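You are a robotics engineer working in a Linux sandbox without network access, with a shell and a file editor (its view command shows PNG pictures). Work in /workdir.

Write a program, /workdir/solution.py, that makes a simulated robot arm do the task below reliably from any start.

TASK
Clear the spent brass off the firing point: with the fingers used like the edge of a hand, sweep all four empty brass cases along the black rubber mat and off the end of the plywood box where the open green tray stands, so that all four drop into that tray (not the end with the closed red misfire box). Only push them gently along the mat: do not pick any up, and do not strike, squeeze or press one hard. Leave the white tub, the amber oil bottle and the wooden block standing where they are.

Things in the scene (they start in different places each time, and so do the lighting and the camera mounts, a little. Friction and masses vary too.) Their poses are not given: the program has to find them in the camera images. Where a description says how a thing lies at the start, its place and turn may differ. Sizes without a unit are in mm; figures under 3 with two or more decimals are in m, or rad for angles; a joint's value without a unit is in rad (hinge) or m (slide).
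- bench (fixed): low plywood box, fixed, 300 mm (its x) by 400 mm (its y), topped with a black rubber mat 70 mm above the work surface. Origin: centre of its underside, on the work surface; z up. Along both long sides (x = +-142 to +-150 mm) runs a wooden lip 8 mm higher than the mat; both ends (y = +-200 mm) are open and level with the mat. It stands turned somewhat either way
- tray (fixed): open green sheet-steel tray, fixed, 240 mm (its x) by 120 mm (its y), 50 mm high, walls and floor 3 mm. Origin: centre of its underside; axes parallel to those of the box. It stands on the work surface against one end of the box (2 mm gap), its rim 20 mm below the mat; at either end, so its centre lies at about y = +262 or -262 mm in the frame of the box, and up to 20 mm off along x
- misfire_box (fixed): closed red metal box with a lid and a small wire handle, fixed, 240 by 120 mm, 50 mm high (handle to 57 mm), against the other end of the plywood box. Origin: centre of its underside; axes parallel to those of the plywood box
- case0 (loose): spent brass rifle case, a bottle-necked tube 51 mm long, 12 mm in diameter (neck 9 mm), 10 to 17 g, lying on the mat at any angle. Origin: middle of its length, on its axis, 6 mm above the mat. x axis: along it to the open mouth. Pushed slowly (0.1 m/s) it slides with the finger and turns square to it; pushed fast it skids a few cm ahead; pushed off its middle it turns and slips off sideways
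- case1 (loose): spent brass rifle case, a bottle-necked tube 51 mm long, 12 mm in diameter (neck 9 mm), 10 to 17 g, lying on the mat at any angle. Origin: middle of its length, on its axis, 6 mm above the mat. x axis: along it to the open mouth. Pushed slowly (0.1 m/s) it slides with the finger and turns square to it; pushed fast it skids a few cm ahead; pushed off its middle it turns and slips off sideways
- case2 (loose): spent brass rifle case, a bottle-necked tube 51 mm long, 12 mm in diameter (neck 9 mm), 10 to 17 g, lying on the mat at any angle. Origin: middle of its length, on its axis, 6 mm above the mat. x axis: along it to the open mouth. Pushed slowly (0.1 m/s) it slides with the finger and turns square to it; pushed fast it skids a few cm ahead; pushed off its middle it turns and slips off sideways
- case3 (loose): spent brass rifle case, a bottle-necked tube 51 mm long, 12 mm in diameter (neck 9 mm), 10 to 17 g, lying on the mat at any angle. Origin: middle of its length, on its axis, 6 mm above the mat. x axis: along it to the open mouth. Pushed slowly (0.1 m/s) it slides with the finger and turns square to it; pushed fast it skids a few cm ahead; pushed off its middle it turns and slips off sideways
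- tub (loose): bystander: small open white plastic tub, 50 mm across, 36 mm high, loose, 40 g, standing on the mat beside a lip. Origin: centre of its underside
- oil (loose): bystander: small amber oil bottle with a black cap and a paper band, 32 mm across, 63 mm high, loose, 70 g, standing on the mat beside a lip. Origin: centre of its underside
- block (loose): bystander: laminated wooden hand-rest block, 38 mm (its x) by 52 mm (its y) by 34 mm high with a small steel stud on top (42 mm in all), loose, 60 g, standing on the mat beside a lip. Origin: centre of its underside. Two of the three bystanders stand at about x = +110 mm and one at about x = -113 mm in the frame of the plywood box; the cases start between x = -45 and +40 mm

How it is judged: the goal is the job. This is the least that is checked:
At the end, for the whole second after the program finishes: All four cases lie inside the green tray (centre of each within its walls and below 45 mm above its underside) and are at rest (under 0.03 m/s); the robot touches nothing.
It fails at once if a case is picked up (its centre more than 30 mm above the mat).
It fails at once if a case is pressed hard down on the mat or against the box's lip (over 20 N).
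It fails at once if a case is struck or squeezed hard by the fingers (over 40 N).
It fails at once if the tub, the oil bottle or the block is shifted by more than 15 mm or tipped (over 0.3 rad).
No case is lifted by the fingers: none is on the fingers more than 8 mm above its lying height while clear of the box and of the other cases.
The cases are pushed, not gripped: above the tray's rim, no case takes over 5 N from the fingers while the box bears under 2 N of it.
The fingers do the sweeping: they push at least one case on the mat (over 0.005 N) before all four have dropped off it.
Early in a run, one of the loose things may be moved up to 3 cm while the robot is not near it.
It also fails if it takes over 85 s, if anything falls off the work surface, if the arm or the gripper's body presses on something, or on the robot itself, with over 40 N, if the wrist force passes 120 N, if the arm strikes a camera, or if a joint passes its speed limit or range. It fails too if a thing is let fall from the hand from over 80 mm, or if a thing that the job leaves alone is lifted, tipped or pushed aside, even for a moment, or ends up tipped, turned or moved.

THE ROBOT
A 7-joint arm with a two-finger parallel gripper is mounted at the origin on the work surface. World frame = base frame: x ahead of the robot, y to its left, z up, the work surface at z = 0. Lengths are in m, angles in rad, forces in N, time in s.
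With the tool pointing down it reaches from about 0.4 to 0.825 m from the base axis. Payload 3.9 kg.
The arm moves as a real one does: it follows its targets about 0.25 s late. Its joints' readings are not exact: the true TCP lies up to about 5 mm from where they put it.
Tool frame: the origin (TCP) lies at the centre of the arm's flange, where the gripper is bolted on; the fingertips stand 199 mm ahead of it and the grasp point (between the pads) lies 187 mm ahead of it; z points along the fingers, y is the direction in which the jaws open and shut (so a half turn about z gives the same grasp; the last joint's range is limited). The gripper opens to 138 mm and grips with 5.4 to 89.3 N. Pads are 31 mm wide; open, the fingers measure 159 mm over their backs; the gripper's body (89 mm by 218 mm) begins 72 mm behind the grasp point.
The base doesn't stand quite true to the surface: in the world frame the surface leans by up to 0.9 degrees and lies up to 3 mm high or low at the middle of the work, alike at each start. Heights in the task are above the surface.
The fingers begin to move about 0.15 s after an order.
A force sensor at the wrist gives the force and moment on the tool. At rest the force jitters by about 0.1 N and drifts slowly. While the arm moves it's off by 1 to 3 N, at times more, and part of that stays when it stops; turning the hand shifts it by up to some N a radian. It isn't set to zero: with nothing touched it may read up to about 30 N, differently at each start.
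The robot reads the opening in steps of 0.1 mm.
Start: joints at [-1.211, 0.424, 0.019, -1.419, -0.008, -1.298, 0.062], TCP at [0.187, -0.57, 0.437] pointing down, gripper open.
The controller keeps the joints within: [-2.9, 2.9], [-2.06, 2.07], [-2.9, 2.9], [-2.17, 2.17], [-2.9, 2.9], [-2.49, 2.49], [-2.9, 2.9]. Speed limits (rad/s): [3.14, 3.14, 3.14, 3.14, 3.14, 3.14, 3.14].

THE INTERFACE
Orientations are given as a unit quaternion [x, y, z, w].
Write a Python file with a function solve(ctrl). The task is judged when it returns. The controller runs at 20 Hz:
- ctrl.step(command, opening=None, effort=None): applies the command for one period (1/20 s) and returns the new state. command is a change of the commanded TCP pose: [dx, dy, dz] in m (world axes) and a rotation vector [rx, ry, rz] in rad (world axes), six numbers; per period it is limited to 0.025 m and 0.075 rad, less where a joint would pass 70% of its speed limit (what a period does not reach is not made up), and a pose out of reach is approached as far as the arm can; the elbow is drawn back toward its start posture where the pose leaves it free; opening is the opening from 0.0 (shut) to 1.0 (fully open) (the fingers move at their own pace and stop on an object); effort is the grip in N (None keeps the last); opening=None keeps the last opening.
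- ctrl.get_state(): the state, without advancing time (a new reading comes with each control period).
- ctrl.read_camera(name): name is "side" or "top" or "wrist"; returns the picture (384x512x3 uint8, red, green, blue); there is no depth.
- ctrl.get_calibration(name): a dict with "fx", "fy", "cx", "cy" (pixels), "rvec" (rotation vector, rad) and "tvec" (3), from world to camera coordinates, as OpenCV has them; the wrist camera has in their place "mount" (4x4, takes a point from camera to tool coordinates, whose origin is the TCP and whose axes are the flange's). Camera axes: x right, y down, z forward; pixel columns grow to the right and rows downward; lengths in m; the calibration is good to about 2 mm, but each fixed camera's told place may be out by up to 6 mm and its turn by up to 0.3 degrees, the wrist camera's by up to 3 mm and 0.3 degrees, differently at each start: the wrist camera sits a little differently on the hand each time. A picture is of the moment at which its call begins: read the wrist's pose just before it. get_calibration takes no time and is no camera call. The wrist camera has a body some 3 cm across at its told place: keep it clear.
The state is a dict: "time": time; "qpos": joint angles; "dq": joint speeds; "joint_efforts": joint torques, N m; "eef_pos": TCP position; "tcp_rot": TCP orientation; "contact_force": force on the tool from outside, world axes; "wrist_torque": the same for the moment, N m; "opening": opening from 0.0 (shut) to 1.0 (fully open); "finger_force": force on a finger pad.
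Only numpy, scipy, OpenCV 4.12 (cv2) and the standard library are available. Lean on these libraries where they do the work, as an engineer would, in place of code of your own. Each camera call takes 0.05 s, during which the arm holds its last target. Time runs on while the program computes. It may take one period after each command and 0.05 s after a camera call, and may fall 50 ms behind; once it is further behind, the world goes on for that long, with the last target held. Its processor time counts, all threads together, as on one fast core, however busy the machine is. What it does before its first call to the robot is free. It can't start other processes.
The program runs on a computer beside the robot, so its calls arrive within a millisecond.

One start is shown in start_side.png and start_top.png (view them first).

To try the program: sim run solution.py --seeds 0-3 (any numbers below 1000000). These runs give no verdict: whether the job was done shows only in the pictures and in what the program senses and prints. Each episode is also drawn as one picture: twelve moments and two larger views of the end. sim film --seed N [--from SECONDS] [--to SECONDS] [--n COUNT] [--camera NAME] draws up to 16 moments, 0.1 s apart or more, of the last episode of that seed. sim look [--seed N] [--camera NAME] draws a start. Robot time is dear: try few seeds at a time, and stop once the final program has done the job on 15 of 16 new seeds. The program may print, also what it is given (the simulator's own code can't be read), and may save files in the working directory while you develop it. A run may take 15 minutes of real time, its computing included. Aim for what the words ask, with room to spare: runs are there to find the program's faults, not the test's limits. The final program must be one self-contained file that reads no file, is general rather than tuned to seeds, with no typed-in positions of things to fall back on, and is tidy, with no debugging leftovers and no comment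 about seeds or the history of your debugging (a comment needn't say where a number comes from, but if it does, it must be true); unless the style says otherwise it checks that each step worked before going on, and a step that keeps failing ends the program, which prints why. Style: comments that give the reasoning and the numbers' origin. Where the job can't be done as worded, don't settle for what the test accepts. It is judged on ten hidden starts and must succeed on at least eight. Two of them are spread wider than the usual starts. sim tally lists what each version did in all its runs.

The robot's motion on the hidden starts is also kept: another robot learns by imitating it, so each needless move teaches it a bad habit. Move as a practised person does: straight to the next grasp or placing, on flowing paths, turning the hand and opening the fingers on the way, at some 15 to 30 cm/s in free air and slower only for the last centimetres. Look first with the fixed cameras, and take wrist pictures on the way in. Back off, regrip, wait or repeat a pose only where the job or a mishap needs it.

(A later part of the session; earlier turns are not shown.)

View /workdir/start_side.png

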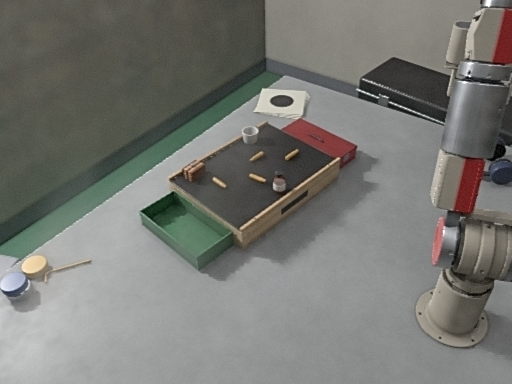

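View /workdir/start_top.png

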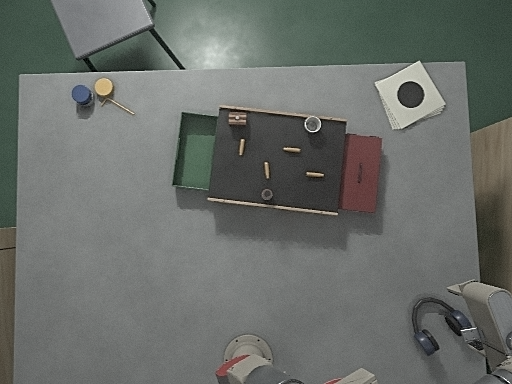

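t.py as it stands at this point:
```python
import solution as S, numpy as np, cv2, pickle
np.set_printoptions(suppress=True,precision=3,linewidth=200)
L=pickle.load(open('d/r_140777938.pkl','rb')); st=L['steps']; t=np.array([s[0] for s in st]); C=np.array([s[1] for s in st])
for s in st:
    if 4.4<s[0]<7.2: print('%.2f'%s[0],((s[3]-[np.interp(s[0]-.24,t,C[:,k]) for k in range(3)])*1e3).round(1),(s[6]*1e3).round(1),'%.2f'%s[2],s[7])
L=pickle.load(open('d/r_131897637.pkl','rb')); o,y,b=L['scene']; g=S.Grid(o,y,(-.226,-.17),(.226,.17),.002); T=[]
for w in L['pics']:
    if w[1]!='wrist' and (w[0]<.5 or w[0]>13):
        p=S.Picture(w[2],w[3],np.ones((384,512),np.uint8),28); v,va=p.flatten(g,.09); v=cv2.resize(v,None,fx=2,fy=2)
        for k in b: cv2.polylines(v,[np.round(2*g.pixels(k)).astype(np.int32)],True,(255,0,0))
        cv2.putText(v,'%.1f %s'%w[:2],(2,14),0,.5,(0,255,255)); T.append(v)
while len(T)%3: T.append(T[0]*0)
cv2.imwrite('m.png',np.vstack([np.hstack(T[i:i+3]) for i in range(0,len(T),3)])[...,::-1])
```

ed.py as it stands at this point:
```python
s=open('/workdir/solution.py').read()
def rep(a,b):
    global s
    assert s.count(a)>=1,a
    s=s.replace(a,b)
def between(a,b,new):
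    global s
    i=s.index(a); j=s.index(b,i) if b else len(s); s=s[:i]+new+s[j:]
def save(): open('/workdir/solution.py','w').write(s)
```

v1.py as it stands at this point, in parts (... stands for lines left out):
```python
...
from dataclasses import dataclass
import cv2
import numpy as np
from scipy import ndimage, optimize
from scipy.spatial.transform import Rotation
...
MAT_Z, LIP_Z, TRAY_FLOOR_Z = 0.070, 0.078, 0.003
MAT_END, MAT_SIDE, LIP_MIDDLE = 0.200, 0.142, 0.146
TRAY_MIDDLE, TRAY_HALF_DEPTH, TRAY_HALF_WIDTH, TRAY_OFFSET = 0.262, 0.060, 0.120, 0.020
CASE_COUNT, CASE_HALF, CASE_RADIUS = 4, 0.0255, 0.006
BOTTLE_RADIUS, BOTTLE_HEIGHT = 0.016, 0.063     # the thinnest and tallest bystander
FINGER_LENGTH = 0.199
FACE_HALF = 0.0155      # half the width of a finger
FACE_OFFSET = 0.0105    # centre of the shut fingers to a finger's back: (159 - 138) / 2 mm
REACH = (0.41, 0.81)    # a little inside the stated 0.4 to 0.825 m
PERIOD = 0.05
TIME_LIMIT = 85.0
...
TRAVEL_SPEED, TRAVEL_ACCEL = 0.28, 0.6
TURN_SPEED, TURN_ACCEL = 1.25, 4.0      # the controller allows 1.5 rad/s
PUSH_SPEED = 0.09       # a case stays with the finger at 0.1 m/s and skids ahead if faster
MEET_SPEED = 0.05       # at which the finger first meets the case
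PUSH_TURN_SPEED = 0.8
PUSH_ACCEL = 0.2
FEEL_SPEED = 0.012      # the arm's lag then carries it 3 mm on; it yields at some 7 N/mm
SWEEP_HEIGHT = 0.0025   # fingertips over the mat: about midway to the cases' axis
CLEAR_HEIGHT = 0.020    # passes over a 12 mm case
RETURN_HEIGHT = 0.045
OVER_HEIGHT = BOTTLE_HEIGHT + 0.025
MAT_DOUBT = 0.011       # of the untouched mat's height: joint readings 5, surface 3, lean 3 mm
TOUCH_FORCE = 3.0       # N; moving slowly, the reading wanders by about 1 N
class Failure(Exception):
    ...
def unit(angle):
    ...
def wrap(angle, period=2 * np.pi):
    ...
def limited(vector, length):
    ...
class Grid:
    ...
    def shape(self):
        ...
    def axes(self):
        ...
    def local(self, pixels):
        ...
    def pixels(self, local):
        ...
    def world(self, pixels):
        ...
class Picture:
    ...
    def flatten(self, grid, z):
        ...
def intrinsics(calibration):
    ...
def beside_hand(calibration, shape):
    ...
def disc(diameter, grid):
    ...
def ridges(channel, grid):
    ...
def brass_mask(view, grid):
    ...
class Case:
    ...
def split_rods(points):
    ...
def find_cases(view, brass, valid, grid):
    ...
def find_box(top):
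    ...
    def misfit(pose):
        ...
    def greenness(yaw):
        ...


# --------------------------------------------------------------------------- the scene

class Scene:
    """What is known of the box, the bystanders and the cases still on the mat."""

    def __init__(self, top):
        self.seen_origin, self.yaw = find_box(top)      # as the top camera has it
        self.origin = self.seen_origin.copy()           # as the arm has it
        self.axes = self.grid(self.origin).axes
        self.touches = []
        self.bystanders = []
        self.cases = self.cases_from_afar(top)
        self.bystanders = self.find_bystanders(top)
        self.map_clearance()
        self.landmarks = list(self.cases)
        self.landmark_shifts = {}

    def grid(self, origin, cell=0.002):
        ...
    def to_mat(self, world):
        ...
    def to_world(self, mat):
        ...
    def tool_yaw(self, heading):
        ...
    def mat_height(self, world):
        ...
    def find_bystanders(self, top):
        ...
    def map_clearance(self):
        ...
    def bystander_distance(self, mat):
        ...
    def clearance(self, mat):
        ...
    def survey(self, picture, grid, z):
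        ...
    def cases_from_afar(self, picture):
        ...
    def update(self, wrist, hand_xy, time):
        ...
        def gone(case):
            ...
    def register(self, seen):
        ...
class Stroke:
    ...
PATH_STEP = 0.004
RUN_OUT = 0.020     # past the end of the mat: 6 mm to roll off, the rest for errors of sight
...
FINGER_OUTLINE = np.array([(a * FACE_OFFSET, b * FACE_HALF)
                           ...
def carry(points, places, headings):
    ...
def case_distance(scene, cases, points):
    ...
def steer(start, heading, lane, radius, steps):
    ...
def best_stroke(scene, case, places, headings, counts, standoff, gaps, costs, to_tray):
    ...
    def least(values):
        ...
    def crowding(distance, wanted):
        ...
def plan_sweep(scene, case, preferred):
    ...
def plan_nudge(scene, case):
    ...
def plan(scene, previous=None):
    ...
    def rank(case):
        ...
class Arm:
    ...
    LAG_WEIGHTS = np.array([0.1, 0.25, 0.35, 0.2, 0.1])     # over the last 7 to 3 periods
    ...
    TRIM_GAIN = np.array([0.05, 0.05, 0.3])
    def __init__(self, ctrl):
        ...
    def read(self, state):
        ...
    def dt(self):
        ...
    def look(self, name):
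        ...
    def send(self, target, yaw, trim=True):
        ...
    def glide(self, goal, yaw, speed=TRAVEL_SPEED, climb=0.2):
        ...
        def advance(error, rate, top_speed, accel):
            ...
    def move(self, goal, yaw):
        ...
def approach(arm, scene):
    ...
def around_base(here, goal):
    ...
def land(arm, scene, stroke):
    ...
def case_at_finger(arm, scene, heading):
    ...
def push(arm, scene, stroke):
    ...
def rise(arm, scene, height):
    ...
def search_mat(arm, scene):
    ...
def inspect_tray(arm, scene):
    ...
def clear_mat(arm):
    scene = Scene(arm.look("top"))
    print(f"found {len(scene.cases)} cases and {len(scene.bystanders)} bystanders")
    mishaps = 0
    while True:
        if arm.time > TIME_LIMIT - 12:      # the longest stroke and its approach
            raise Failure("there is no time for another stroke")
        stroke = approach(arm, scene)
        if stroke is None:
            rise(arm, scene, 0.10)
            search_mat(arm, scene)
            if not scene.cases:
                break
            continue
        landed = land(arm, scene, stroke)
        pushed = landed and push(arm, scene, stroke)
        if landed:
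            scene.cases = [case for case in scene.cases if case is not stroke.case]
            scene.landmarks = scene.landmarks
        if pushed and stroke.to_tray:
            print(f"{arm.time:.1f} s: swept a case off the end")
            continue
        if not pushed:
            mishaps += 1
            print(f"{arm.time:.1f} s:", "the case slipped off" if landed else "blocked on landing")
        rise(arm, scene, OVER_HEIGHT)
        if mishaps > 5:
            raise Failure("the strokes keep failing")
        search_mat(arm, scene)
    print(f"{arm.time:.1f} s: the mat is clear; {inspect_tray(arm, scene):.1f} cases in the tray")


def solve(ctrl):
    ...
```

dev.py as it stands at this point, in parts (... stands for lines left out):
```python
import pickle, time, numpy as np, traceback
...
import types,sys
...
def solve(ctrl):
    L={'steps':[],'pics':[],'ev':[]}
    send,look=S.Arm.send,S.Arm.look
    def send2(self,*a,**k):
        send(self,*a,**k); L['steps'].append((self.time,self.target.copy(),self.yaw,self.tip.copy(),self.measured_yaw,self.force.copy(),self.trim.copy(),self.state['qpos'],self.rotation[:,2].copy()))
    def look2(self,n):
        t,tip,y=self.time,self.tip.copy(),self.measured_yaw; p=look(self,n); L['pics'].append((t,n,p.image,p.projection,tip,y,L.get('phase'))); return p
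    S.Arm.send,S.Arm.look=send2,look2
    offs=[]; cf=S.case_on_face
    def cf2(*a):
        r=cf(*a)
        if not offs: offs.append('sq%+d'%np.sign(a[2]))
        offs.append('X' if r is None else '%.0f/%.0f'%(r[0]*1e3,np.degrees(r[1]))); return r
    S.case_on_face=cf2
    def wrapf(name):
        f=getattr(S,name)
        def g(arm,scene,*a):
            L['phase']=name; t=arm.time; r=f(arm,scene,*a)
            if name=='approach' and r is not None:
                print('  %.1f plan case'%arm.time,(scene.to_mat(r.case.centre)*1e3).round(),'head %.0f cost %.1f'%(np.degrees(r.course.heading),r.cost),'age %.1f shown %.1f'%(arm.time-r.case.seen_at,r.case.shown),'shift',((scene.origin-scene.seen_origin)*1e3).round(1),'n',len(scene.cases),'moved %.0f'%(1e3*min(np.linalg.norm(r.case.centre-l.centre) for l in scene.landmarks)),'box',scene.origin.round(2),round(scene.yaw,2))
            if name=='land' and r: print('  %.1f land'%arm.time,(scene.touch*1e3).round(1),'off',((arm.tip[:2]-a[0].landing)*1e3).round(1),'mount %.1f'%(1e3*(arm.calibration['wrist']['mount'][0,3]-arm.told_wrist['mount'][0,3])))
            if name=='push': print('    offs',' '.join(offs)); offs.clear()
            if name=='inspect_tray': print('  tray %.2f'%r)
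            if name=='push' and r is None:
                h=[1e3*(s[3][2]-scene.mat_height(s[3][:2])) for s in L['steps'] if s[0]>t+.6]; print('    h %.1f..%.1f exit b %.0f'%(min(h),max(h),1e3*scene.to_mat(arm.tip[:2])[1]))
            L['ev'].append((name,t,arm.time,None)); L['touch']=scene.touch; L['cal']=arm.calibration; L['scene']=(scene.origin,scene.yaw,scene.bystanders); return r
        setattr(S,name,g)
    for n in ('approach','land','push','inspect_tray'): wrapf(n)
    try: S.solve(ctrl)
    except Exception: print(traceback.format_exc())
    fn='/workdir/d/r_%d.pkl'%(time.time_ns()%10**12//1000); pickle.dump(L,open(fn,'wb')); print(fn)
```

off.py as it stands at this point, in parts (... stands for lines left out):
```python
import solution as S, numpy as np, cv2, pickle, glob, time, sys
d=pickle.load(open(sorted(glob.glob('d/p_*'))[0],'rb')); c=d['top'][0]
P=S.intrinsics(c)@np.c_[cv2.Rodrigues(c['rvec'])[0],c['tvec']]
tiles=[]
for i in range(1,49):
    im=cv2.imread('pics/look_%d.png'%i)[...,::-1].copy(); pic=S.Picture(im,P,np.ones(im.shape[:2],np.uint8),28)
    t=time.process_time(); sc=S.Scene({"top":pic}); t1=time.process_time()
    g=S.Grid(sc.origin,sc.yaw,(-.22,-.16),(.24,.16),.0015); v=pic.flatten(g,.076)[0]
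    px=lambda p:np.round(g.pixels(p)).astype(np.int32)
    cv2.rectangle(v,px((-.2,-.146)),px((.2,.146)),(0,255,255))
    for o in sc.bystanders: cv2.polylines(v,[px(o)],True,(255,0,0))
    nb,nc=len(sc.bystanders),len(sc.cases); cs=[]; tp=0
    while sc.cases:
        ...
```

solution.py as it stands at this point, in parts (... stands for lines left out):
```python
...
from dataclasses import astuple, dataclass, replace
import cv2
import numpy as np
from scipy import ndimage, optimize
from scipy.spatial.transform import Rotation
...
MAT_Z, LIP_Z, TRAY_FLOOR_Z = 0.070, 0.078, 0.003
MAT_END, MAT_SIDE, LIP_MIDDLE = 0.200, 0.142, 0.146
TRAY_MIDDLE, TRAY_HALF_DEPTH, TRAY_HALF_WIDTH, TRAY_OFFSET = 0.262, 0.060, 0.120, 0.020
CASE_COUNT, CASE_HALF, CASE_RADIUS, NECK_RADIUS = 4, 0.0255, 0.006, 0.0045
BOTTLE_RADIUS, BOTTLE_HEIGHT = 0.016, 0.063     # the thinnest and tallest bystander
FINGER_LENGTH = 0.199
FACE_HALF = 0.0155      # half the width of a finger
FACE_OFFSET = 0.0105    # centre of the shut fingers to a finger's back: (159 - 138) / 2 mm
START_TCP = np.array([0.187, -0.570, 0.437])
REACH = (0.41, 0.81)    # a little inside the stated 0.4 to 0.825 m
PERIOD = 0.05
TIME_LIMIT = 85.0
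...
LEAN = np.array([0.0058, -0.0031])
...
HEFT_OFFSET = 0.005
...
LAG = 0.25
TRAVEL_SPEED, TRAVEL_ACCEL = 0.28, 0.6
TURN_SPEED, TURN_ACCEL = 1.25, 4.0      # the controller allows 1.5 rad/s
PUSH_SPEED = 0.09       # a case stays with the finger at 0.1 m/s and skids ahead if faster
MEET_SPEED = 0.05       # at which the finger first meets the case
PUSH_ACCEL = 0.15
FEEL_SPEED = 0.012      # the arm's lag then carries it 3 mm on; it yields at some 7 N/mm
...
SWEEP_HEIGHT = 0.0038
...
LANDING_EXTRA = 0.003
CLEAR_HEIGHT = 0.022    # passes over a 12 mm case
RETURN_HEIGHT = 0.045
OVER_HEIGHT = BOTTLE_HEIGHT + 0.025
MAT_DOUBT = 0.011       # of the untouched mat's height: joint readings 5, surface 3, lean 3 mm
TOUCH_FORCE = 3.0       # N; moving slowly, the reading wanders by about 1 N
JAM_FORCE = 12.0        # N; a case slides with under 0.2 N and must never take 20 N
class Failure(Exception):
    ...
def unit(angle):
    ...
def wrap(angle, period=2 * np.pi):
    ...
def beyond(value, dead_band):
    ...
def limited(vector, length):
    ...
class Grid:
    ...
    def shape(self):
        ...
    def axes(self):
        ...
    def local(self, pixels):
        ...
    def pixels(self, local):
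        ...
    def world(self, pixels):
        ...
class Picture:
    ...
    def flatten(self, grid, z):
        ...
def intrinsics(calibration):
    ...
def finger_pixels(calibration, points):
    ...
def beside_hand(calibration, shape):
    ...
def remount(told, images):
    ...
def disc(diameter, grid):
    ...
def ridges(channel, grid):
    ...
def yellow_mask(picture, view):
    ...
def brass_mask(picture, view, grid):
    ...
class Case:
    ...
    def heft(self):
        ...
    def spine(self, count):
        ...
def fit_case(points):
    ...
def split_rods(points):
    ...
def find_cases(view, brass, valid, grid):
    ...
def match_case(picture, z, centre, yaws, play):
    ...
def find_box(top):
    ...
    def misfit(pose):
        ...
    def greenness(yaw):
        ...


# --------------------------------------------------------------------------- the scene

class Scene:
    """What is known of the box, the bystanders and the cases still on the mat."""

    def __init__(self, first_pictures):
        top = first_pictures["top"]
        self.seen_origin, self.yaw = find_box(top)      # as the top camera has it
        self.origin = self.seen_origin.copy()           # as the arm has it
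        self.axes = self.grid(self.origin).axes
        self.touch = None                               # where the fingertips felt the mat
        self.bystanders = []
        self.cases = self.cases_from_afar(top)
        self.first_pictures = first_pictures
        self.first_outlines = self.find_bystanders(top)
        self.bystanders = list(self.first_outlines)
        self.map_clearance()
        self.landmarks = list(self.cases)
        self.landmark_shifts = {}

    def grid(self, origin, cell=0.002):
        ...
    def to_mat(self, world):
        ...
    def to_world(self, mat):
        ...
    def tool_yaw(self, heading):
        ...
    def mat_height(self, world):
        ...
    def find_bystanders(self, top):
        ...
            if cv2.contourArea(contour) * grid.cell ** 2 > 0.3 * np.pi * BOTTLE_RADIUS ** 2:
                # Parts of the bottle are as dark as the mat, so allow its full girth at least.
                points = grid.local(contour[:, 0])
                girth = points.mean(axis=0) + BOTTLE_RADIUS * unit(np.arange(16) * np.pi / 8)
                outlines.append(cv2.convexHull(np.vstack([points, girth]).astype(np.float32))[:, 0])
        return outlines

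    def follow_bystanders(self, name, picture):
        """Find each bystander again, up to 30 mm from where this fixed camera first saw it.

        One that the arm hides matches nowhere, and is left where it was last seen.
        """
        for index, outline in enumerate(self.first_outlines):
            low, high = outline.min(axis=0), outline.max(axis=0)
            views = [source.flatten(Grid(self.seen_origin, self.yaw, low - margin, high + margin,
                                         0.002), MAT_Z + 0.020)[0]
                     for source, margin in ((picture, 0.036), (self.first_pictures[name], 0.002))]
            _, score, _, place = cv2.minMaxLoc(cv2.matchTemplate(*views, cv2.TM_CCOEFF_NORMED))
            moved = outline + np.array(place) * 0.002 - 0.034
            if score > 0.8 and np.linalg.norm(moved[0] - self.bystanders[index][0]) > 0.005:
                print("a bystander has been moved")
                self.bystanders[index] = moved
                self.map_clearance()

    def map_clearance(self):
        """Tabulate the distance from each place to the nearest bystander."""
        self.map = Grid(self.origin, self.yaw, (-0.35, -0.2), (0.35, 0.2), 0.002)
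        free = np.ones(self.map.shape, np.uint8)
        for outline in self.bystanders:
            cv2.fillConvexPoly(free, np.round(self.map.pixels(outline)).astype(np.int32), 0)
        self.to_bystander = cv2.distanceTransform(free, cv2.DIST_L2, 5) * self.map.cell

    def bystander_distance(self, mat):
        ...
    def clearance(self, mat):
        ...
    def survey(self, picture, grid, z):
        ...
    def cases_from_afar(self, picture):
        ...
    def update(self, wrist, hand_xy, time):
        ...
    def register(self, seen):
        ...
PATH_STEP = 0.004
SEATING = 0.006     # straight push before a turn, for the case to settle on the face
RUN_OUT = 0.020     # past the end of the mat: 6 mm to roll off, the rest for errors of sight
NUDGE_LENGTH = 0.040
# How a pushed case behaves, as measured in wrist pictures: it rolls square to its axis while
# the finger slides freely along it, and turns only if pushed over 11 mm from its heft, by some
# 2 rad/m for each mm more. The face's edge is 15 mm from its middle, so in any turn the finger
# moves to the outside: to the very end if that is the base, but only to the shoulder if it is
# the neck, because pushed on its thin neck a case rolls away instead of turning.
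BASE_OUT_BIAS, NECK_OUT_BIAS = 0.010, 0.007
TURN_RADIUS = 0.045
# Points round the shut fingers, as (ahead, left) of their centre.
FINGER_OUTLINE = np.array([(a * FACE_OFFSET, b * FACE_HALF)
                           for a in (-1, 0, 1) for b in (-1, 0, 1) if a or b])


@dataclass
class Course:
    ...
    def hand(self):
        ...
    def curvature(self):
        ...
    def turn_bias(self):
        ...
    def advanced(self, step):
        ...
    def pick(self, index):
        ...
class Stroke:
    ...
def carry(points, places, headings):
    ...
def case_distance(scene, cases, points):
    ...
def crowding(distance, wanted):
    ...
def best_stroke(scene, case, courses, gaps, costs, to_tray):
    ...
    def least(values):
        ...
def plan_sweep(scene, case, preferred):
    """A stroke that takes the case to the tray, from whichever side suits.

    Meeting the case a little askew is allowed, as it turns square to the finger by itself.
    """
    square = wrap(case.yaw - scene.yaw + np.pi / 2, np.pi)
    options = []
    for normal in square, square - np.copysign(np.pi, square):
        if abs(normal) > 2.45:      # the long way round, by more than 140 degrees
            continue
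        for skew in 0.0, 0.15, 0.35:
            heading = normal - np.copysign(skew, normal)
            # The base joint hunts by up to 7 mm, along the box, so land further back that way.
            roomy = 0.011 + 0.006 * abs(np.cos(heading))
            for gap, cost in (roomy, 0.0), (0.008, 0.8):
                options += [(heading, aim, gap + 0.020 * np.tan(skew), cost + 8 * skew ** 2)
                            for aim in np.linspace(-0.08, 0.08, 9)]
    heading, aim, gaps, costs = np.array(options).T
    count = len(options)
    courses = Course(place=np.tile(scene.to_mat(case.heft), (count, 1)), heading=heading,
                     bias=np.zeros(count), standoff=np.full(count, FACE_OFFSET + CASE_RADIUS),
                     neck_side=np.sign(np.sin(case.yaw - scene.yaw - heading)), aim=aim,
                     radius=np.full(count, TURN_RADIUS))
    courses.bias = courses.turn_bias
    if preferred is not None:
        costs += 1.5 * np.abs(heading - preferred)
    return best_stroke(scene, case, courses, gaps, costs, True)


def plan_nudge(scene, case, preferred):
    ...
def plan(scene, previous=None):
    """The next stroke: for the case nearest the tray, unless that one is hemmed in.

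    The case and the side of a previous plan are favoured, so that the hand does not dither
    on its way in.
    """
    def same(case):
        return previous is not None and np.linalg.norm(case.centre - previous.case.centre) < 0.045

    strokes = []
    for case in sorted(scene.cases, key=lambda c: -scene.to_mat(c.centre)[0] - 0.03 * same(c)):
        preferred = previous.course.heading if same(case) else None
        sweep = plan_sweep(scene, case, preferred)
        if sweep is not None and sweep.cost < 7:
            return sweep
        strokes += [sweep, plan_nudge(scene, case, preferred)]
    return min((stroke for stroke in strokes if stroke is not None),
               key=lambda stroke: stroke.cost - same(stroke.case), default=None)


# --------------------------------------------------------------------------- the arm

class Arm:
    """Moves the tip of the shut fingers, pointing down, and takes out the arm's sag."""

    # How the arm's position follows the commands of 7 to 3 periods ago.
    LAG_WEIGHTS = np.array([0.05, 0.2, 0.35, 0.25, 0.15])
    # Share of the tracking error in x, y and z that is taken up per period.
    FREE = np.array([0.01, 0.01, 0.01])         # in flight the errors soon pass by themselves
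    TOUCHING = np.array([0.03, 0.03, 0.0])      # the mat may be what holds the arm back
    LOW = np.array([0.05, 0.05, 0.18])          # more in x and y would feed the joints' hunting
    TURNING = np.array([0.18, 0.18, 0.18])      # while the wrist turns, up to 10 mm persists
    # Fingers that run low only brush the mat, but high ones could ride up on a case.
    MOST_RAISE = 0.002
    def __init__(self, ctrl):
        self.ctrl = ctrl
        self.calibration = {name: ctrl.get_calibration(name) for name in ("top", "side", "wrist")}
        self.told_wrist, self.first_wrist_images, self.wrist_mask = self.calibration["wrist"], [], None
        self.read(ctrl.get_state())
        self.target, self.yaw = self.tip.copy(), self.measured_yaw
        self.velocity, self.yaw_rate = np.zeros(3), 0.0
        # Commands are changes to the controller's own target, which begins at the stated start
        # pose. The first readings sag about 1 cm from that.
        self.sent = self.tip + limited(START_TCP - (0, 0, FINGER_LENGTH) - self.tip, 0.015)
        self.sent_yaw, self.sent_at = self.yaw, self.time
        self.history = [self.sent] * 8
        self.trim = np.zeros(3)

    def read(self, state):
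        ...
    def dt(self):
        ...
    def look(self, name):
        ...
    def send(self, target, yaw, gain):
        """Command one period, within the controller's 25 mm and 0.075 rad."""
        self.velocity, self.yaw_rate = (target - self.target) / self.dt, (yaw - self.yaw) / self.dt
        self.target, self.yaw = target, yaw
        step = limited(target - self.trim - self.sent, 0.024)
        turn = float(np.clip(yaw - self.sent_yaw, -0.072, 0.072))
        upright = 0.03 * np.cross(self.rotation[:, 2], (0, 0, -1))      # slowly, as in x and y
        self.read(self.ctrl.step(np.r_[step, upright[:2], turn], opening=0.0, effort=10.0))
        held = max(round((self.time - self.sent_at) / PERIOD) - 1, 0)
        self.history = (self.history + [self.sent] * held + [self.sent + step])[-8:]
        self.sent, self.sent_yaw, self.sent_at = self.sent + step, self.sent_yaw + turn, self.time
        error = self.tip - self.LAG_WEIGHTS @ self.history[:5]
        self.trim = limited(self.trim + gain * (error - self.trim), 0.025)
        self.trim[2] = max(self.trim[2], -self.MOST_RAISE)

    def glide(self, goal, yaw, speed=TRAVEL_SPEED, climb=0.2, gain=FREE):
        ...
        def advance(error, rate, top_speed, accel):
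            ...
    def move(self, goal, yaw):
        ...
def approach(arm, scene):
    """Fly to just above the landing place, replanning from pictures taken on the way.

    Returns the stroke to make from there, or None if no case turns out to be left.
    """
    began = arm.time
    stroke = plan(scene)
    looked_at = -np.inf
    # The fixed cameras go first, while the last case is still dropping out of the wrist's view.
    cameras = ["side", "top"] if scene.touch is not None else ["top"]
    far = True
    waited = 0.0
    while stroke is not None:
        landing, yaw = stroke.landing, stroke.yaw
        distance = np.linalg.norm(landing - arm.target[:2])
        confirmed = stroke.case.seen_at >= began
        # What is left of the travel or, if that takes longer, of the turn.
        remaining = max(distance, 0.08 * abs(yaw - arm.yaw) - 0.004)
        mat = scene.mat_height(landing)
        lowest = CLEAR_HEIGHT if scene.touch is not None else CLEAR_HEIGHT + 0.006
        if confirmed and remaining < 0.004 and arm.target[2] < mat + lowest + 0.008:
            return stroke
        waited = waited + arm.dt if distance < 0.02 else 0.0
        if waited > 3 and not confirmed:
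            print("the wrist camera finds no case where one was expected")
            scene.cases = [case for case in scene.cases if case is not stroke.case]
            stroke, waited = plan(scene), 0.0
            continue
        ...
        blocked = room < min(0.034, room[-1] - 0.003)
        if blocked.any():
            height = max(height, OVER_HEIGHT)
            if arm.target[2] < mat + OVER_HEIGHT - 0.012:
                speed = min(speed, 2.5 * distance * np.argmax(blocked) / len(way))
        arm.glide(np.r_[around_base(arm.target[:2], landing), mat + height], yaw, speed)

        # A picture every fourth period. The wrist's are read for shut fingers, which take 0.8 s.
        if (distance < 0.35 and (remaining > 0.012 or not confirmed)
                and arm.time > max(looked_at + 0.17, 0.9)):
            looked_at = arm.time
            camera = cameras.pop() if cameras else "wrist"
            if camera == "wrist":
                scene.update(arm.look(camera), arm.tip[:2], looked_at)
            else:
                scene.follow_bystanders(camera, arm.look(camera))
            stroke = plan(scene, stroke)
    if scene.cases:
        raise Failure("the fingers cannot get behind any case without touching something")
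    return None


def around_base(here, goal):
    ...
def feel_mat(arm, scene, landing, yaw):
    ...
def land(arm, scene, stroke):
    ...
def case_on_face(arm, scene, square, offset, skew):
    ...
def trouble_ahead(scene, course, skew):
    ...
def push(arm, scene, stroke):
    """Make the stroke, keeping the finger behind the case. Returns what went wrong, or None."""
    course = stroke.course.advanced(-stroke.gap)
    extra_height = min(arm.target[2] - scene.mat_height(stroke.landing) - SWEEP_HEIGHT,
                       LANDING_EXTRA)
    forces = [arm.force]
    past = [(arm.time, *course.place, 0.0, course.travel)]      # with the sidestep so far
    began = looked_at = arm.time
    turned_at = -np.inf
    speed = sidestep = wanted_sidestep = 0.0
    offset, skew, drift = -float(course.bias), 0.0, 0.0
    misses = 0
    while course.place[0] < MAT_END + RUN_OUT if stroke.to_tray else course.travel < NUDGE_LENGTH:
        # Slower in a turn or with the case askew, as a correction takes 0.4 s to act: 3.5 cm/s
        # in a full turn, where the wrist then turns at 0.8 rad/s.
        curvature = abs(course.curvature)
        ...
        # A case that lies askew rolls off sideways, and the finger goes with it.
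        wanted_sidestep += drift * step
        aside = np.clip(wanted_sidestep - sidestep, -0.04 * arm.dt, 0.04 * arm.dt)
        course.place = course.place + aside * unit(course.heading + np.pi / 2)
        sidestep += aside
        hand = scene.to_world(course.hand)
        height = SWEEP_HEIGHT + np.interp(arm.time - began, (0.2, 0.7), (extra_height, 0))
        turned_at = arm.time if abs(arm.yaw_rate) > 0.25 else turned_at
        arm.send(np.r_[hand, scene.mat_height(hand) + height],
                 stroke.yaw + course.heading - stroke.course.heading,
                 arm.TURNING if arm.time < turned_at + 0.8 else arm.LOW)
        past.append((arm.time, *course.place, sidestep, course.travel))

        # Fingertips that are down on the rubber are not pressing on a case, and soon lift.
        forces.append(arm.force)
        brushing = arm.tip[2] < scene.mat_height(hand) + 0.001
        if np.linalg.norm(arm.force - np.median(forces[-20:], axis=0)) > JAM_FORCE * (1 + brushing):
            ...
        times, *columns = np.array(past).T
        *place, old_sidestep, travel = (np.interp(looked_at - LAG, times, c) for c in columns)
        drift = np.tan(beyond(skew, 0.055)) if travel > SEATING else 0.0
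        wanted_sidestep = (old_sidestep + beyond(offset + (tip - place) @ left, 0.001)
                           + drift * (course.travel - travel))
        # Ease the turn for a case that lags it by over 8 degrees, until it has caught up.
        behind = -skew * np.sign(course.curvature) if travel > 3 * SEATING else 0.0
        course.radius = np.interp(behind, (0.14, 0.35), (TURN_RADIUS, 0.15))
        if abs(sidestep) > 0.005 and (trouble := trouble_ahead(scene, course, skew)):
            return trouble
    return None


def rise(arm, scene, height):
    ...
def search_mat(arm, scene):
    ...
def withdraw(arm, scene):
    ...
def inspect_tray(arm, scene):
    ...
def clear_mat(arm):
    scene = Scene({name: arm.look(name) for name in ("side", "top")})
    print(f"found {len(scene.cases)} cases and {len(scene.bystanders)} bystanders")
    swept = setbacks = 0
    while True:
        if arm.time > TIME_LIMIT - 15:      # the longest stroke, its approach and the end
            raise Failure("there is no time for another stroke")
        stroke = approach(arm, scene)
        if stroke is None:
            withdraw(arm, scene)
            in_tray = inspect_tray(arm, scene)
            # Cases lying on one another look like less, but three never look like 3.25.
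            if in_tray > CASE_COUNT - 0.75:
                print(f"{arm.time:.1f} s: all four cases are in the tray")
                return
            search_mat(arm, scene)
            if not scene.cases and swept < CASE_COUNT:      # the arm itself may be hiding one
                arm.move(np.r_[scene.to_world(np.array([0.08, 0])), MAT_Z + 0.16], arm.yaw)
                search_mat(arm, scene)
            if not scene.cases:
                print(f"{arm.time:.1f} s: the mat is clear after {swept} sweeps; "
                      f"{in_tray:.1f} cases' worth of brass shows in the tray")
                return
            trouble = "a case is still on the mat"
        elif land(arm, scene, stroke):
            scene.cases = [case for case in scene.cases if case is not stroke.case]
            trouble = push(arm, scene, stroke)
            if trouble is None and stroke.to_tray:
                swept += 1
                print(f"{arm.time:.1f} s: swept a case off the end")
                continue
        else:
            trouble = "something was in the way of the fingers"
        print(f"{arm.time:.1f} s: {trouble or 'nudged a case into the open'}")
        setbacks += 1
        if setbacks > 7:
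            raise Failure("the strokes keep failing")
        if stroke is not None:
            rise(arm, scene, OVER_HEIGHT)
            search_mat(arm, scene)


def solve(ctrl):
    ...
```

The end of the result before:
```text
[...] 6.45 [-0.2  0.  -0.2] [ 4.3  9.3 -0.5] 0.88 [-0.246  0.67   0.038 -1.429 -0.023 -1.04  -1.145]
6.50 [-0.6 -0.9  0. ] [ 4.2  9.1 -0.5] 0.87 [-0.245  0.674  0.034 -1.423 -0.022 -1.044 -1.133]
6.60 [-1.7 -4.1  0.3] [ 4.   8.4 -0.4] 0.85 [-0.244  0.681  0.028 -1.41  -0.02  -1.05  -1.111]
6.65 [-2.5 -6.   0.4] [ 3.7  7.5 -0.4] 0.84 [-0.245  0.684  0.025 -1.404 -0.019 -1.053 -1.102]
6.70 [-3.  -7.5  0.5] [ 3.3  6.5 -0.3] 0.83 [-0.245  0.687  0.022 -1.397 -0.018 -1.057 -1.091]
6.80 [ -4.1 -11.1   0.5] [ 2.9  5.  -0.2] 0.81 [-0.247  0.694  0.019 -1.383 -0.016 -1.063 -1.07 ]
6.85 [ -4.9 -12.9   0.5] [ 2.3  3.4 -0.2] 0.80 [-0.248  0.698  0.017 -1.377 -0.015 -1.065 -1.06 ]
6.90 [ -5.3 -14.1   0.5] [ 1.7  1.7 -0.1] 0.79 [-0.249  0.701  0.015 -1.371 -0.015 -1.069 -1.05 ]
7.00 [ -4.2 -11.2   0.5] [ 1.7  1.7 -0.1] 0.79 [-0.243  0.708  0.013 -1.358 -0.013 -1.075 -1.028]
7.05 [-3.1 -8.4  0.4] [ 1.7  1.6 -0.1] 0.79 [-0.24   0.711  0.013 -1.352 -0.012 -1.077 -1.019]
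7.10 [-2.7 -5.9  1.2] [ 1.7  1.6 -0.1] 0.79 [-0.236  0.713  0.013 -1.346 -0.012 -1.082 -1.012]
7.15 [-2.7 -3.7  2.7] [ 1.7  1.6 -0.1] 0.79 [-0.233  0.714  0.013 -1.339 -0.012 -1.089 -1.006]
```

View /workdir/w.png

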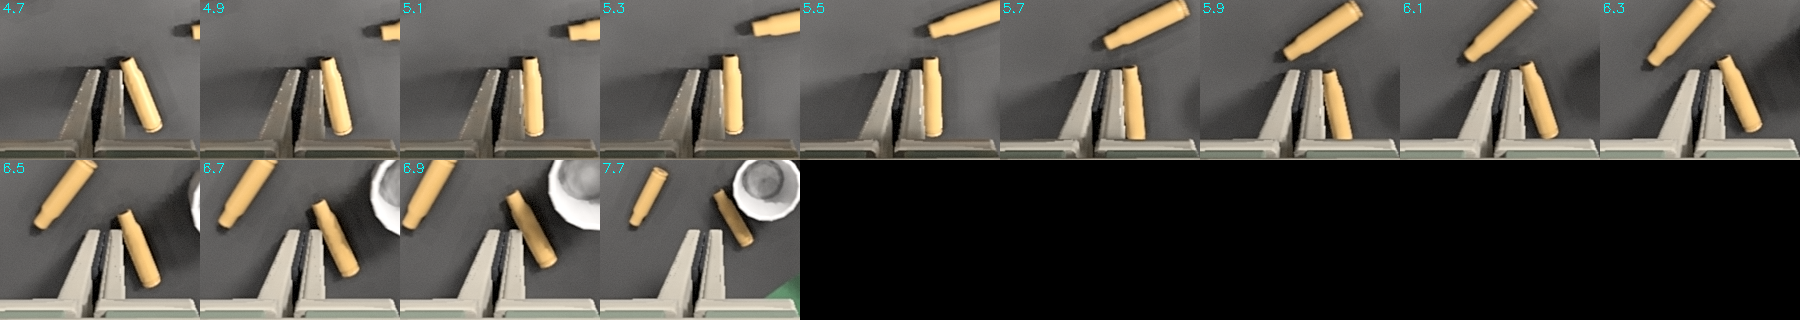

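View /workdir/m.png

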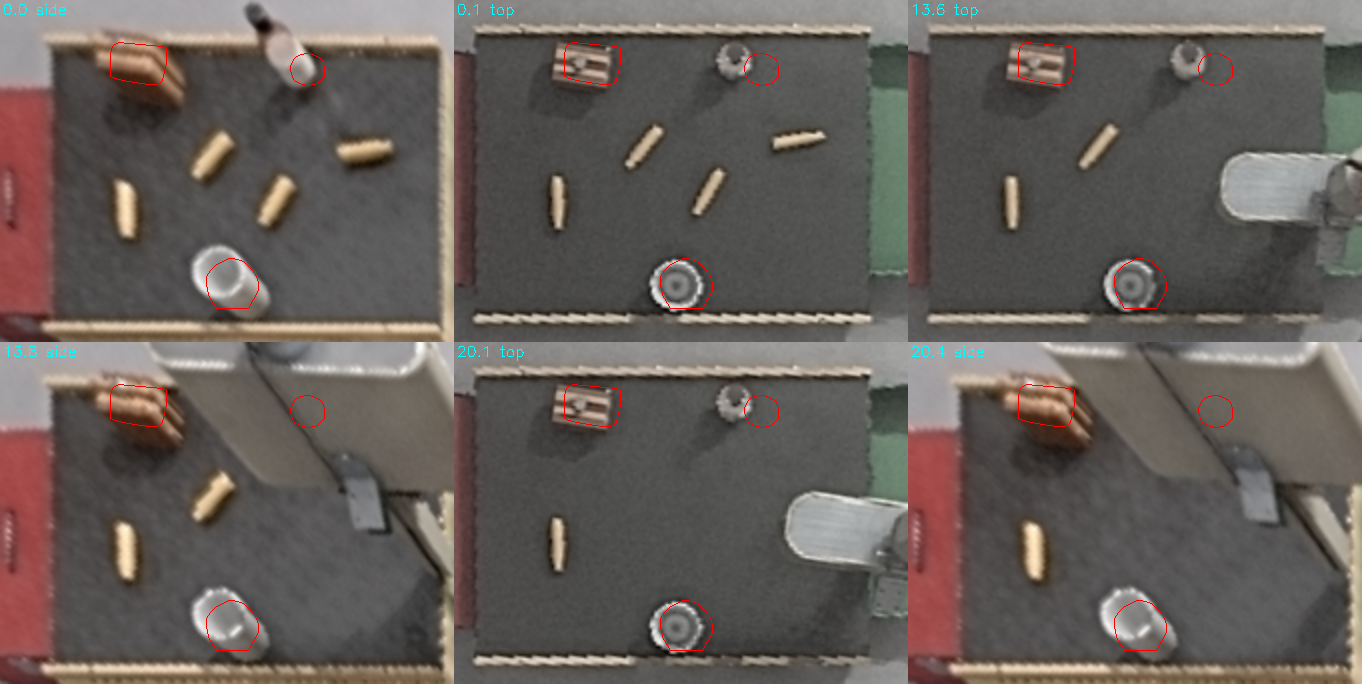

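```bash
cd /workdir; cat > t.py <<'E'
import solution as S, numpy as np, pickle,glob,os
segs=[]
for f in sorted(glob.glob('d/r_*'),key=os.path.getmtime)[5:]:
    L=pickle.load(open(f,'rb')); st=L['steps']; t=np.array([s[0] for s in st]); T=np.arange(t[0],t[-1],.05); I=lambda Y,tt:np.array([np.interp(tt,t,np.array(Y)[:,k]) for k in range(3)]).T
    trim=np.array([s[6] for s in st]); sent=np.array([s[1] for s in st])-np.vstack([trim[:1],trim[:-1]])
    d=I([s[3] for s in st],T)-sum(w*I(sent,T-k*.05) for w,k in zip(S.Arm.LAG_WEIGHTS,(7,6,5,4,3))); d-=np.median(d,axis=0)
    yaw=np.interp(T,t,[s[4] for s in st])
    for n,t0,t1,_ in L['ev']:
        m=(T>t0)&(T<t1)
        if n=='push' and m.sum()>30: segs.append((d[m],yaw[m]))
for g in (0,.03,.05,.1,.18,.3):
    A=[];B=[];Z=[]
    for d,yaw in segs:
        tr=np.zeros((len(d)+8,3))
        for i in range(len(d)): tr[i+8]=tr[i+7]+g*(d[i]-tr[i+7]); tr[i+8,2]=max(tr[i+8,2],-.002)
        e=d-np.array([S.Arm.LAG_WEIGHTS@tr[i:i+5] for i in range(len(d))]); lat=np.sum(e[:,:2]*S.unit(yaw),1)*1e3; turn=np.abs(np.gradient(yaw))*20>.25
        A+=list(lat[turn]);B+=list(lat[~turn]); Z+=list(e[8:,2]*1e3)
    print(g,'turn rms %.2f p98 %.1f | straight %.2f %.1f | z'%(np.sqrt(np.mean(np.square(A))),np.percentile(np.abs(A),98),np.sqrt(np.mean(np.square(B))),np.percentile(np.abs(B),98)),np.percentile(Z,[.3,3,97,99.7]).round(1))
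E
python3 t.py
```

```text
0 turn rms 3.23 p98 11.0 | straight 1.44 4.6 | z [-4.8 -2.7  1.5  3.3]
0.03 turn rms 2.95 p98 10.5 | straight 1.50 4.6 | z [-4.7 -2.7  1.9  4.4]
0.05 turn rms 2.83 p98 10.2 | straight 1.53 4.6 | z [-4.6 -2.7  2.   4.4]
0.1 turn rms 2.67 p98 9.9 | straight 1.59 4.7 | z [-4.  -2.7  2.1  4.5]
0.18 turn rms 2.55 p98 9.4 | straight 1.65 4.7 | z [-3.9 -2.8  2.1  4.4]
0.3 turn rms 2.44 p98 9.2 | straight 1.69 4.7 | z [-4.1 -2.7  2.   4.1]
```

```bash
cd /workdir; python3 - <<'E'
from ed import *
rep('''    LOW = np.array([0.05, 0.05, 0.18])          # more in x and y would feed the joints' hunting
    TURNING = np.array([0.18, 0.18, 0.18])      # while the wrist turns, up to 10 mm persists
''','''    LOW = np.array([0.08, 0.08, 0.18])          # in a stroke: errors last while the wrist turns
''')
rep("MOST_RAISE = 0.002","MOST_RAISE = 0.0012")
rep("    turned_at = -np.inf\n","")
rep("        turned_at = arm.time if abs(arm.yaw_rate) > 0.25 else turned_at\n","")
rep('''stroke.course.heading,
                 arm.TURNING if arm.time < turned_at + 0.8 else arm.LOW)''','''stroke.course.heading, arm.LOW)''')
rep("TURN_RADIUS = 0.045\n","# 45 mm is about the tightest turn that a case follows; 65 mm leaves it room to catch up.\nWIDE_RADIUS, TIGHT_RADIUS, EASED_RADIUS = 0.065, 0.045, 0.15\n")
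between("            for gap, cost in (roomy","    count = len(options)",'''            tight_cost = 0.2 + 0.7 * abs(heading)
            for radius, gap, cost in ((WIDE_RADIUS, roomy, 0.0), (WIDE_RADIUS, 0.008, 0.8),
                                      (TIGHT_RADIUS, roomy, tight_cost),
                                      (TIGHT_RADIUS, 0.008, tight_cost + 0.8)):
                options += [(heading, aim, radius, gap + 0.020 * np.tan(skew), cost + 8 * skew ** 2)
                            for aim in np.linspace(-0.075, 0.075, 6)]
    heading, aim, radius, gaps, costs = np.array(options).T
''')
rep("aim=aim,\n                     radius=np.full(count, TURN_RADIUS))","aim=aim,\n                     radius=radius)")
rep("(TURN_RADIUS, 0.15))","(float(stroke.course.radius), EASED_RADIUS))")
rep('''    def __init__(self, first_pictures):
        top = first_pictures["top"]
''','''    def __init__(self, top):
''')
rep("self.first_pictures = first_pictures","self.first_top = top")
between("    def follow_bystanders","    def map_clearance",'''    def follow_bystanders(self, top):
        """Find each bystander again, up to 34 mm from where the top camera first saw it.

        One that the arm hides matches nowhere, and is left where it was last seen.
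        """
        for index, outline in enumerate(self.first_outlines):
            low, high = outline.min(axis=0), outline.max(axis=0)
            now, then = (picture.flatten(Grid(self.seen_origin, self.yaw, low - margin,
                                              high + margin, 0.002), MAT_Z + 0.020)[0]
                         for picture, margin in ((top, 0.040), (self.first_top, 0.006)))
            _, score, _, corner = cv2.minMaxLoc(cv2.matchTemplate(now, then, cv2.TM_CCOEFF_NORMED))
            moved = outline + np.array(corner) * 0.002 - 0.034
            if score > 0.8 and np.linalg.norm(moved[0] - self.bystanders[index][0]) > 0.005:
                print("a bystander has been moved")
                self.bystanders[index] = moved
                self.map_clearance()

''')
rep('Scene({name: arm.look(name) for name in ("side", "top")})','Scene(arm.look("top"))')
between("    # The fixed cameras go first","    far = True","    top_due = True\n")
between("        # A picture every fourth period.","            stroke = plan(scene, stroke)",'''        # A picture every fourth period, but none until the last case has dropped out of the
        # way and the fingers, which take 0.8 s, are shut. The first is for the bystanders.
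        if (distance < 0.35 and (remaining > 0.012 or not confirmed)
                and arm.time > max(looked_at + 0.17, began + 0.2, 0.7)):
            looked_at = arm.time
            if top_due:
                scene.follow_bystanders(arm.look("top"))
            else:
                scene.update(arm.look("wrist"), arm.tip[:2], looked_at)
            top_due = False
''')
rep('''        if confirmed and remaining < 0.004 and arm.target[2] < mat + lowest + 0.008:
''','''        if (confirmed and remaining < 0.004 and arm.target[2] < mat + lowest + 0.008
                and np.linalg.norm(arm.astray[:2]) < max(stroke.gap - 0.003, 0.006)):
''')
rep('''        self.trim = np.zeros(3)
''','''        self.trim = np.zeros(3)
        self.astray = np.zeros(3)       # of the fingertips from where they were meant to be by now
''')
rep('''        error = self.tip - self.LAG_WEIGHTS @ self.history[:5]
        self.trim = limited(self.trim + gain * (error - self.trim), 0.025)
''','''        self.astray = self.tip - self.LAG_WEIGHTS @ self.history[:5] - self.trim
        self.trim = limited(self.trim + gain * self.astray, 0.025)
''')
save()
d=open('dev.py').read()
open('devp.py','w').write(d.replace("    try: S.solve","""    init=S.Scene.__init__
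    def init2(self,top):
        init(self,top); rng=np.random.default_rng(int(abs(self.origin[1])*1e5))
        order=sorted(self.cases,key=lambda c:-self.to_mat(c.centre)[0])
        for c in order[0],order[2]:
            c.centre=c.centre+.03*S.unit(rng.uniform(0,6.28)); c.yaw+=rng.uniform(-.4,.4)
    S.Scene.__init__=init2
    try: S.solve"""))
E
sed -i 's/S.Scene({"top":pic})/S.Scene(pic)/' off.py; python3 off.py | cut -d'[' -f3 | paste - - - -; python3 -c "
import pickle,numpy as np
L=pickle.load(open('d/r_495197037.pkl','rb'))
for s in sorted(L['steps'],key=lambda s:s[7][3])[:1]: print(s[3],s[7])"; sim run devp.py --seeds 29,102,103,104
```

```text
0.1, 0.2, 0.1, 0.3] 58 15 ms	1.8, 1.0, 0.6, 0.8] 61 21 ms	0.1, 0.9, 1.6, 3.4] 57 22 ms	1.0, 0.3, 1.0, 0.6] 77 24 ms
0.1, 0.4, 1.5, 0.3] 61 28 ms	0.1, 1.0, 1.7, 0.1] 60 34 ms	0.2, 2.7, 0.1, 1.6] 76 21 ms	1.3, 0.6, 0.9, 1.1] 83 24 ms
0.6, 0.8, 1.7, 1.9] 82 36 ms	1.0, 0.9, 0.4, 1.6] 65 31 ms	0.2, 2.5, 2.4, 1.7] 55 23 ms	0.1, 0.8, 0.2, 1.8] 48 17 ms
0.0, 0.5, 0.3, 2.5] 59 23 ms	0.2, 0.2, 0.4, 0.6] 54 24 ms	0.7, 0.4, 0.1, 7.5] 63 41 ms	1.8, 1.0, 2.3, 0.4] 59 25 ms
1.1, 0.9, 1.5, 1.8] 59 28 ms	1.0, 0.1, 0.9, 0.3] 69 21 ms	2.2, 0.3, 0.4, 1.1] 62 24 ms	2.0, 0.1, 0.2, 2.0] 67 26 ms
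0.4, 0.5, 0.0, 0.4] 79 21 ms	0.2, 1.4, 0.9, 0.2] 79 31 ms	0.2, 1.5, 1.8, 1.2] 68 25 ms	0.2, 0.1, 1.5, 1.6] 63 26 ms
0.5, 1.2, 1.5, 0.3] 65 23 ms	1.6, 1.6, 0.0, 2.2] 65 24 ms	0.8, 1.5, 4.3, 1.2] 65 26 ms	3.2, 0.3, 0.1, 1.6] 68 16 ms
0.2, 1.7, 1.7, 0.8] 65 25 ms	1.8, 0.1, 2.1, 1.2] 65 22 ms	0.1, 0.1, 1.4, 0.5] 65 23 ms	2.2, 0.0, 0.9, 0.5] 67 23 ms
0.6, 0.1, 1.2, 0.5] 65 21 ms	0.2, 0.5, 2.9, 0.2] 66 22 ms	0.9, 0.2, 2.9, 0.0] 57 16 ms	2.6, 2.7, 0.3, 1.8] 48 18 ms
0.8, 0.7, 0.8, 0.6] 46 24 ms	0.1, 0.1, 0.4, 0.6] 60 16 ms	0.2, 0.7, 1.6, 2.4] 62 23 ms	0.2, 1.0, 0.7, 0.4] 60 19 ms
0.2, 0.7, 0.1, 0.0] 58 18 ms	2.0, 1.4, 1.4, 0.2] 60 20 ms	2.0, 1.2, 0.4, 0.1] 58 18 ms	0.3, 0.2, 2.0, 1.2] 61 22 ms
0.2, 0.9, 1.5, 0.6] 61 18 ms	2.1, 1.8, 0.4, 0.6] 60 18 ms	0.2, 0.7, 1.8, 2.0] 51 23 ms	0.1, 0.2, 0.2, 3.6] 58 23 ms
[ 0.41182446 -0.02407545  0.08942182] [-0.21501626  0.21548099  0.2740011  -2.15393686 -0.07893408 -0.77806561
 -1.59841569]
seed 29: ran (30.08 s, 0.08 s of it while the program computed)
  peaks (forces smoothed over 0.04 s; joint_speed as a share of its limit): {'wrist_N': 8.13, 'joint_speed': 0.36}
  printed:
    found 4 cases and 3 bystanders
      3.4 plan case [113. -23.] head -57 cost 3.4 age 0.2 shown 1.0 shift [0. 0.] n 4 moved 31 box [ 0.63 -0.07] -1.66
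      6.2 land [ 614.9 -174.    74.2] off [-0.   3.1] mount 3.7
        offs sq-1 15/-0 13/0 11/0 9/-3 6/-6 5/-9 4/-9 3/-12 1/-18 1/-21 3/-21 4/-21 4/-24 5/-15 7/-9
        h 3.4..4.9 exit b -96
    9.9 s: swept a case off the end
      11.4 plan case [53. 28.] head 12 cost 0.5 age 0.5 shown 1.0 shift [0. 0.] n 3 moved 7 box [ 0.63 -0.07] -1.66
      12.0 land [ 614.9 -174.    74.2] off [ 0.7 -6.3] mount 3.7
        offs sq-1 -9/6 -7/9 -9/-3 -9/3 -4/0 0/0 -2/-0
        h 3.3..4.6 exit b 41
    14.7 s: swept a case off the end
      16.3 plan case [-38. -30.] head -8 cost 0.1 age 0.4 shown 1.0 shift [2.5 7.8] n 2 moved 38 box [ 0.63 -0.07] -1.66
      16.9 land [ 614.9 -174.    74.2] off [-0.6 -2. ] mount 3.7
        offs sq-1 3/3 1/3 5/3 3/-0 -1/-0 0/-0 -2/-0 -2/-0 -1/-0 0/-0
        h 0.7..7.2 exit b -43
    20.5 s: swept a case off the end
      22.4 plan case [-124.   39.] head 5 cost 1.8 age 0.4 shown 1.0 shift [2.5 7.1] n 1 moved 8 box [ 0.63 -0.07] -1.66
      23.0 land [ 614.9 -174.    74.2] off [ 2.1 -0.2] mount 3.7
        offs sq+1 -8/18 -7/21 -6/18 -5/0 -3/0 -0/0 -1/0 -0/0 -0/0 2/0 -3/0 -1/0
        h 1.2..6.8 exit b 16
    27.7 s: swept a case off the end
      tray 3.78
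    28.8 s: all four cases are in the tray
    /workdir/d/r_340771219.pkl
seed 102: ran (28.45 s, 0.1 s of it while the program computed)
  peaks (forces smoothed over 0.04 s; joint_speed as a share of its limit): {'wrist_N': 8.24, 'joint_speed': 0.47}
  printed:
    found 4 cases and 3 bystanders
      3.0 plan case [102. -35.] head -28 cost 0.5 age 0.4 shown 1.0 shift [0. 0.] n 4 moved 25 box [ 0.66 -0.02] -1.65
      5.0 land [628.7 -91.4  73.9] off [-3.9  0.7] mount -0.3
        offs sq-1 9/0 4/0 6/0 7/0 5/-3 5/-6 5/-3 3/-6 -6/-9
        h 3.5..7.1 exit b -52
    7.7 s: swept a case off the end
      8.9 plan case [37. 13.] head 11 cost 0.1 age 0.4 shown 1.0 shift [0. 0.] n 3 moved 6 box [ 0.66 -0.02] -1.65
      9.6 land [628.7 -91.4  73.9] off [ 1.7 -3. ] mount -0.3
        offs sq-1 -6/-0 -5/-0 -6/-0 -2/-0 -1/-0 1/-0 -2/-0
        h 2.4..4.5 exit b 38
    12.3 s: swept a case off the end
      13.9 plan case [-43. -32.] head -5 cost 0.2 age 0.4 shown 1.0 shift [-6.1 -0. ] n 2 moved 31 box [ 0.65 -0.02] -1.65
      14.6 land [628.7 -91.4  73.9] off [-0.5 -2.4] mount -0.3
        offs sq-1 -1/-6 3/-3 -0/-0 -2/-0 -1/-0 -1/-0 -0/-0 -1/-0 -1/-0
        h 0.5..5.8 exit b -44
    18.2 s: swept a case off the end
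      20.2 plan case [-105.   30.] head -50 cost 0.8 age 0.1 shown 1.0 shift [-6.1 -0.4] n 1 moved 7 box [ 0.65 -0.02] -1.65
      20.8 land [628.7 -91.4  73.9] off [ 1.7 -1. ] mount -0.3
        offs sq-1 7/0 11/0 10/0 8/-3 6/-6 5/-9 5/-9 4/-9 3/-6 2/-6 1/-3 -1/-0 -0/-0 -1/-0 -1/-0 -1/-0 -1/-0 0/-0
        h 3.7..6.3 exit b -38
    26.1 s: swept a case off the end
      tray 3.74
    27.1 s: all four cases are in the tray
    /workdir/d/r_318871736.pkl
seed 103: ran (29.76 s, 0.06 s of it while the program computed)
  peaks (forces smoothed over 0.04 s; joint_speed as a share of its limit): {'wrist_N': 9.47, 'joint_speed': 0.33}
  printed:
    found 4 cases and 3 bystanders
      3.1 plan case [111. -25.] head -32 cost 1.6 age 0.4 shown 1.0 shift [-0.3 -7.9] n 4 moved 34 box [ 0.58 -0.07] 1.72
      5.1 land [574.8  10.1  73.3] off [-3.9 -0.4] mount 2.4
        offs sq-1 8/-18 8/-12 6/-3 5/-3 6/-3 6/-6 3/-3 -0/0
        h 3.3..5.7 exit b -44
    7.5 s: swept a case off the end
      8.8 plan case [55. 44.] head -24 cost 0.2 age 0.2 shown 1.0 shift [-0.3 -9. ] n 3 moved 8 box [ 0.58 -0.07] 1.72
      9.5 land [574.8  10.1  73.3] off [-0.4 -1.2] mount 2.4
        offs sq-1 -2/0 -6/3 -1/0 0/0 -1/0 0/-3 1/-3
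        h 3.4..4.5 exit b -14
    12.2 s: swept a case off the end
      13.8 plan case [-21. -16.] head -49 cost 2.2 age 0.3 shown 1.0 shift [-0.6 -8.7] n 2 moved 30 box [ 0.58 -0.07] 1.72
      14.4 land [574.8  10.1  73.3] off [ 0.4 -0.7] mount 2.4
        offs sq-1 6/-18 8/-18 7/-6 6/0 4/-3 4/-3 3/-3 4/-3 5/0 6/0 8/-3 1/0 -1/0 -3/0 -5/0
        h 1.0..5.2 exit b -8
    18.9 s: swept a case off the end
      20.9 plan case [-128.   18.] head -68 cost 2.3 age 0.5 shown 1.0 shift [-0.4 -7.8] n 1 moved 7 box [ 0.58 -0.07] 1.72
      21.5 land [574.8  10.1  73.3] off [ 1.6 -2. ] mount 2.4
        offs sq-1 7/-18 8/-18 8/-6 7/0 6/-3 5/-6 3/-6 3/-6 4/-3 6/0 6/-3 8/-6 4/-3 -2/0 -2/0 -3/0 -1/0 -3/0 -1/0 -2/0
        h 0.8..5.2 exit b -22
    27.4 s: swept a case off the end
      tray 4.01
    28.5 s: all four cases are in the tray
    /workdir/d/r_322561458.pkl
seed 104: ran (31.22 s, 0.37 s of it while the program computed)
  peaks (forces smoothed over 0.04 s; joint_speed as a share of its limit): {'wrist_N': 8.01, 'joint_speed': 0.49}
  printed:
    found 4 cases and 2 bystanders
      3.5 plan case [112. -28.] head 18 cost 0.1 age 0.5 shown 1.0 shift [4.2 1.1] n 4 moved 36 box [0.6  0.02] 1.42
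      5.6 land [652.   96.8  73.4] off [-3.7  2.7] mount 3.1
        offs sq+1 1/0 1/0 1/0 -2/0
        h 2.6..5.8 exit b -9
    7.5 s: swept a case off the end
      8.8 plan case [49. 37.] head 59 cost 1.8 age 0.0 shown 0.6 shift [4.2 1.1] n 3 moved 5 box [0.6  0.02] 1.42
      9.5 land [652.   96.8  73.4] off [0.3 5. ] mount 3.1
        offs sq+1 -9/12 -12/12 -8/3 -5/6 -5/6 -5/9 -3/9 -3/15 -3/12 -4/12 -6/9 -6/6 -7/3 -9/0 -8/3 -8/0 -6/0 4/0
        h 1.6..5.6 exit b 52
    14.0 s: swept a case off the end
      15.8 plan case [-28. -22.] head 63 cost 1.1 age 0.5 shown 1.0 shift [4.2 1.1] n 2 moved 35 box [0.6  0.02] 1.42
      16.4 land [652.   96.8  73.4] off [1.5 5.7] mount 3.1
        offs sq-1 -14/0 -8/0 -5/0 -12/3 -14/3 -14/0 -13/0 -12/0 -11/0 -10/0 -9/0 -2/0 -1/0 -1/0 -1/0
        h 2.3..5.6 exit b 37
    20.8 s: swept a case off the end
      23.0 plan case [-132.   20.] head -48 cost 0.8 age 0.4 shown 1.0 shift [5.5 2.3] n 1 moved 7 box [0.6  0.02] 1.42
      23.6 land [652.   96.8  73.4] off [-0.6 -0.4] mount 3.1
        offs sq-1 6/0 4/0 8/0 7/-3 5/-6 4/-3 4/-3 5/0 1/0 -1/0 -3/0 -1/0 -0/0 -2/0 -0/0 -2/0 0/0
        h 3.7..4.9 exit b -40
    28.8 s: swept a case off the end
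      tray 3.66
    29.9 s: all four cases are in the tray
    /workdir/d/r_325118831.pkl
seed 29 drawn, picture: /workdir/pics/film_30_29.png
seed 102 drawn, picture: /workdir/pics/film_30_102.png
seed 103 drawn, picture: /workdir/pics/film_30_103.png
seed 104 drawn, picture: /workdir/pics/film_30_104.png
4 run
```

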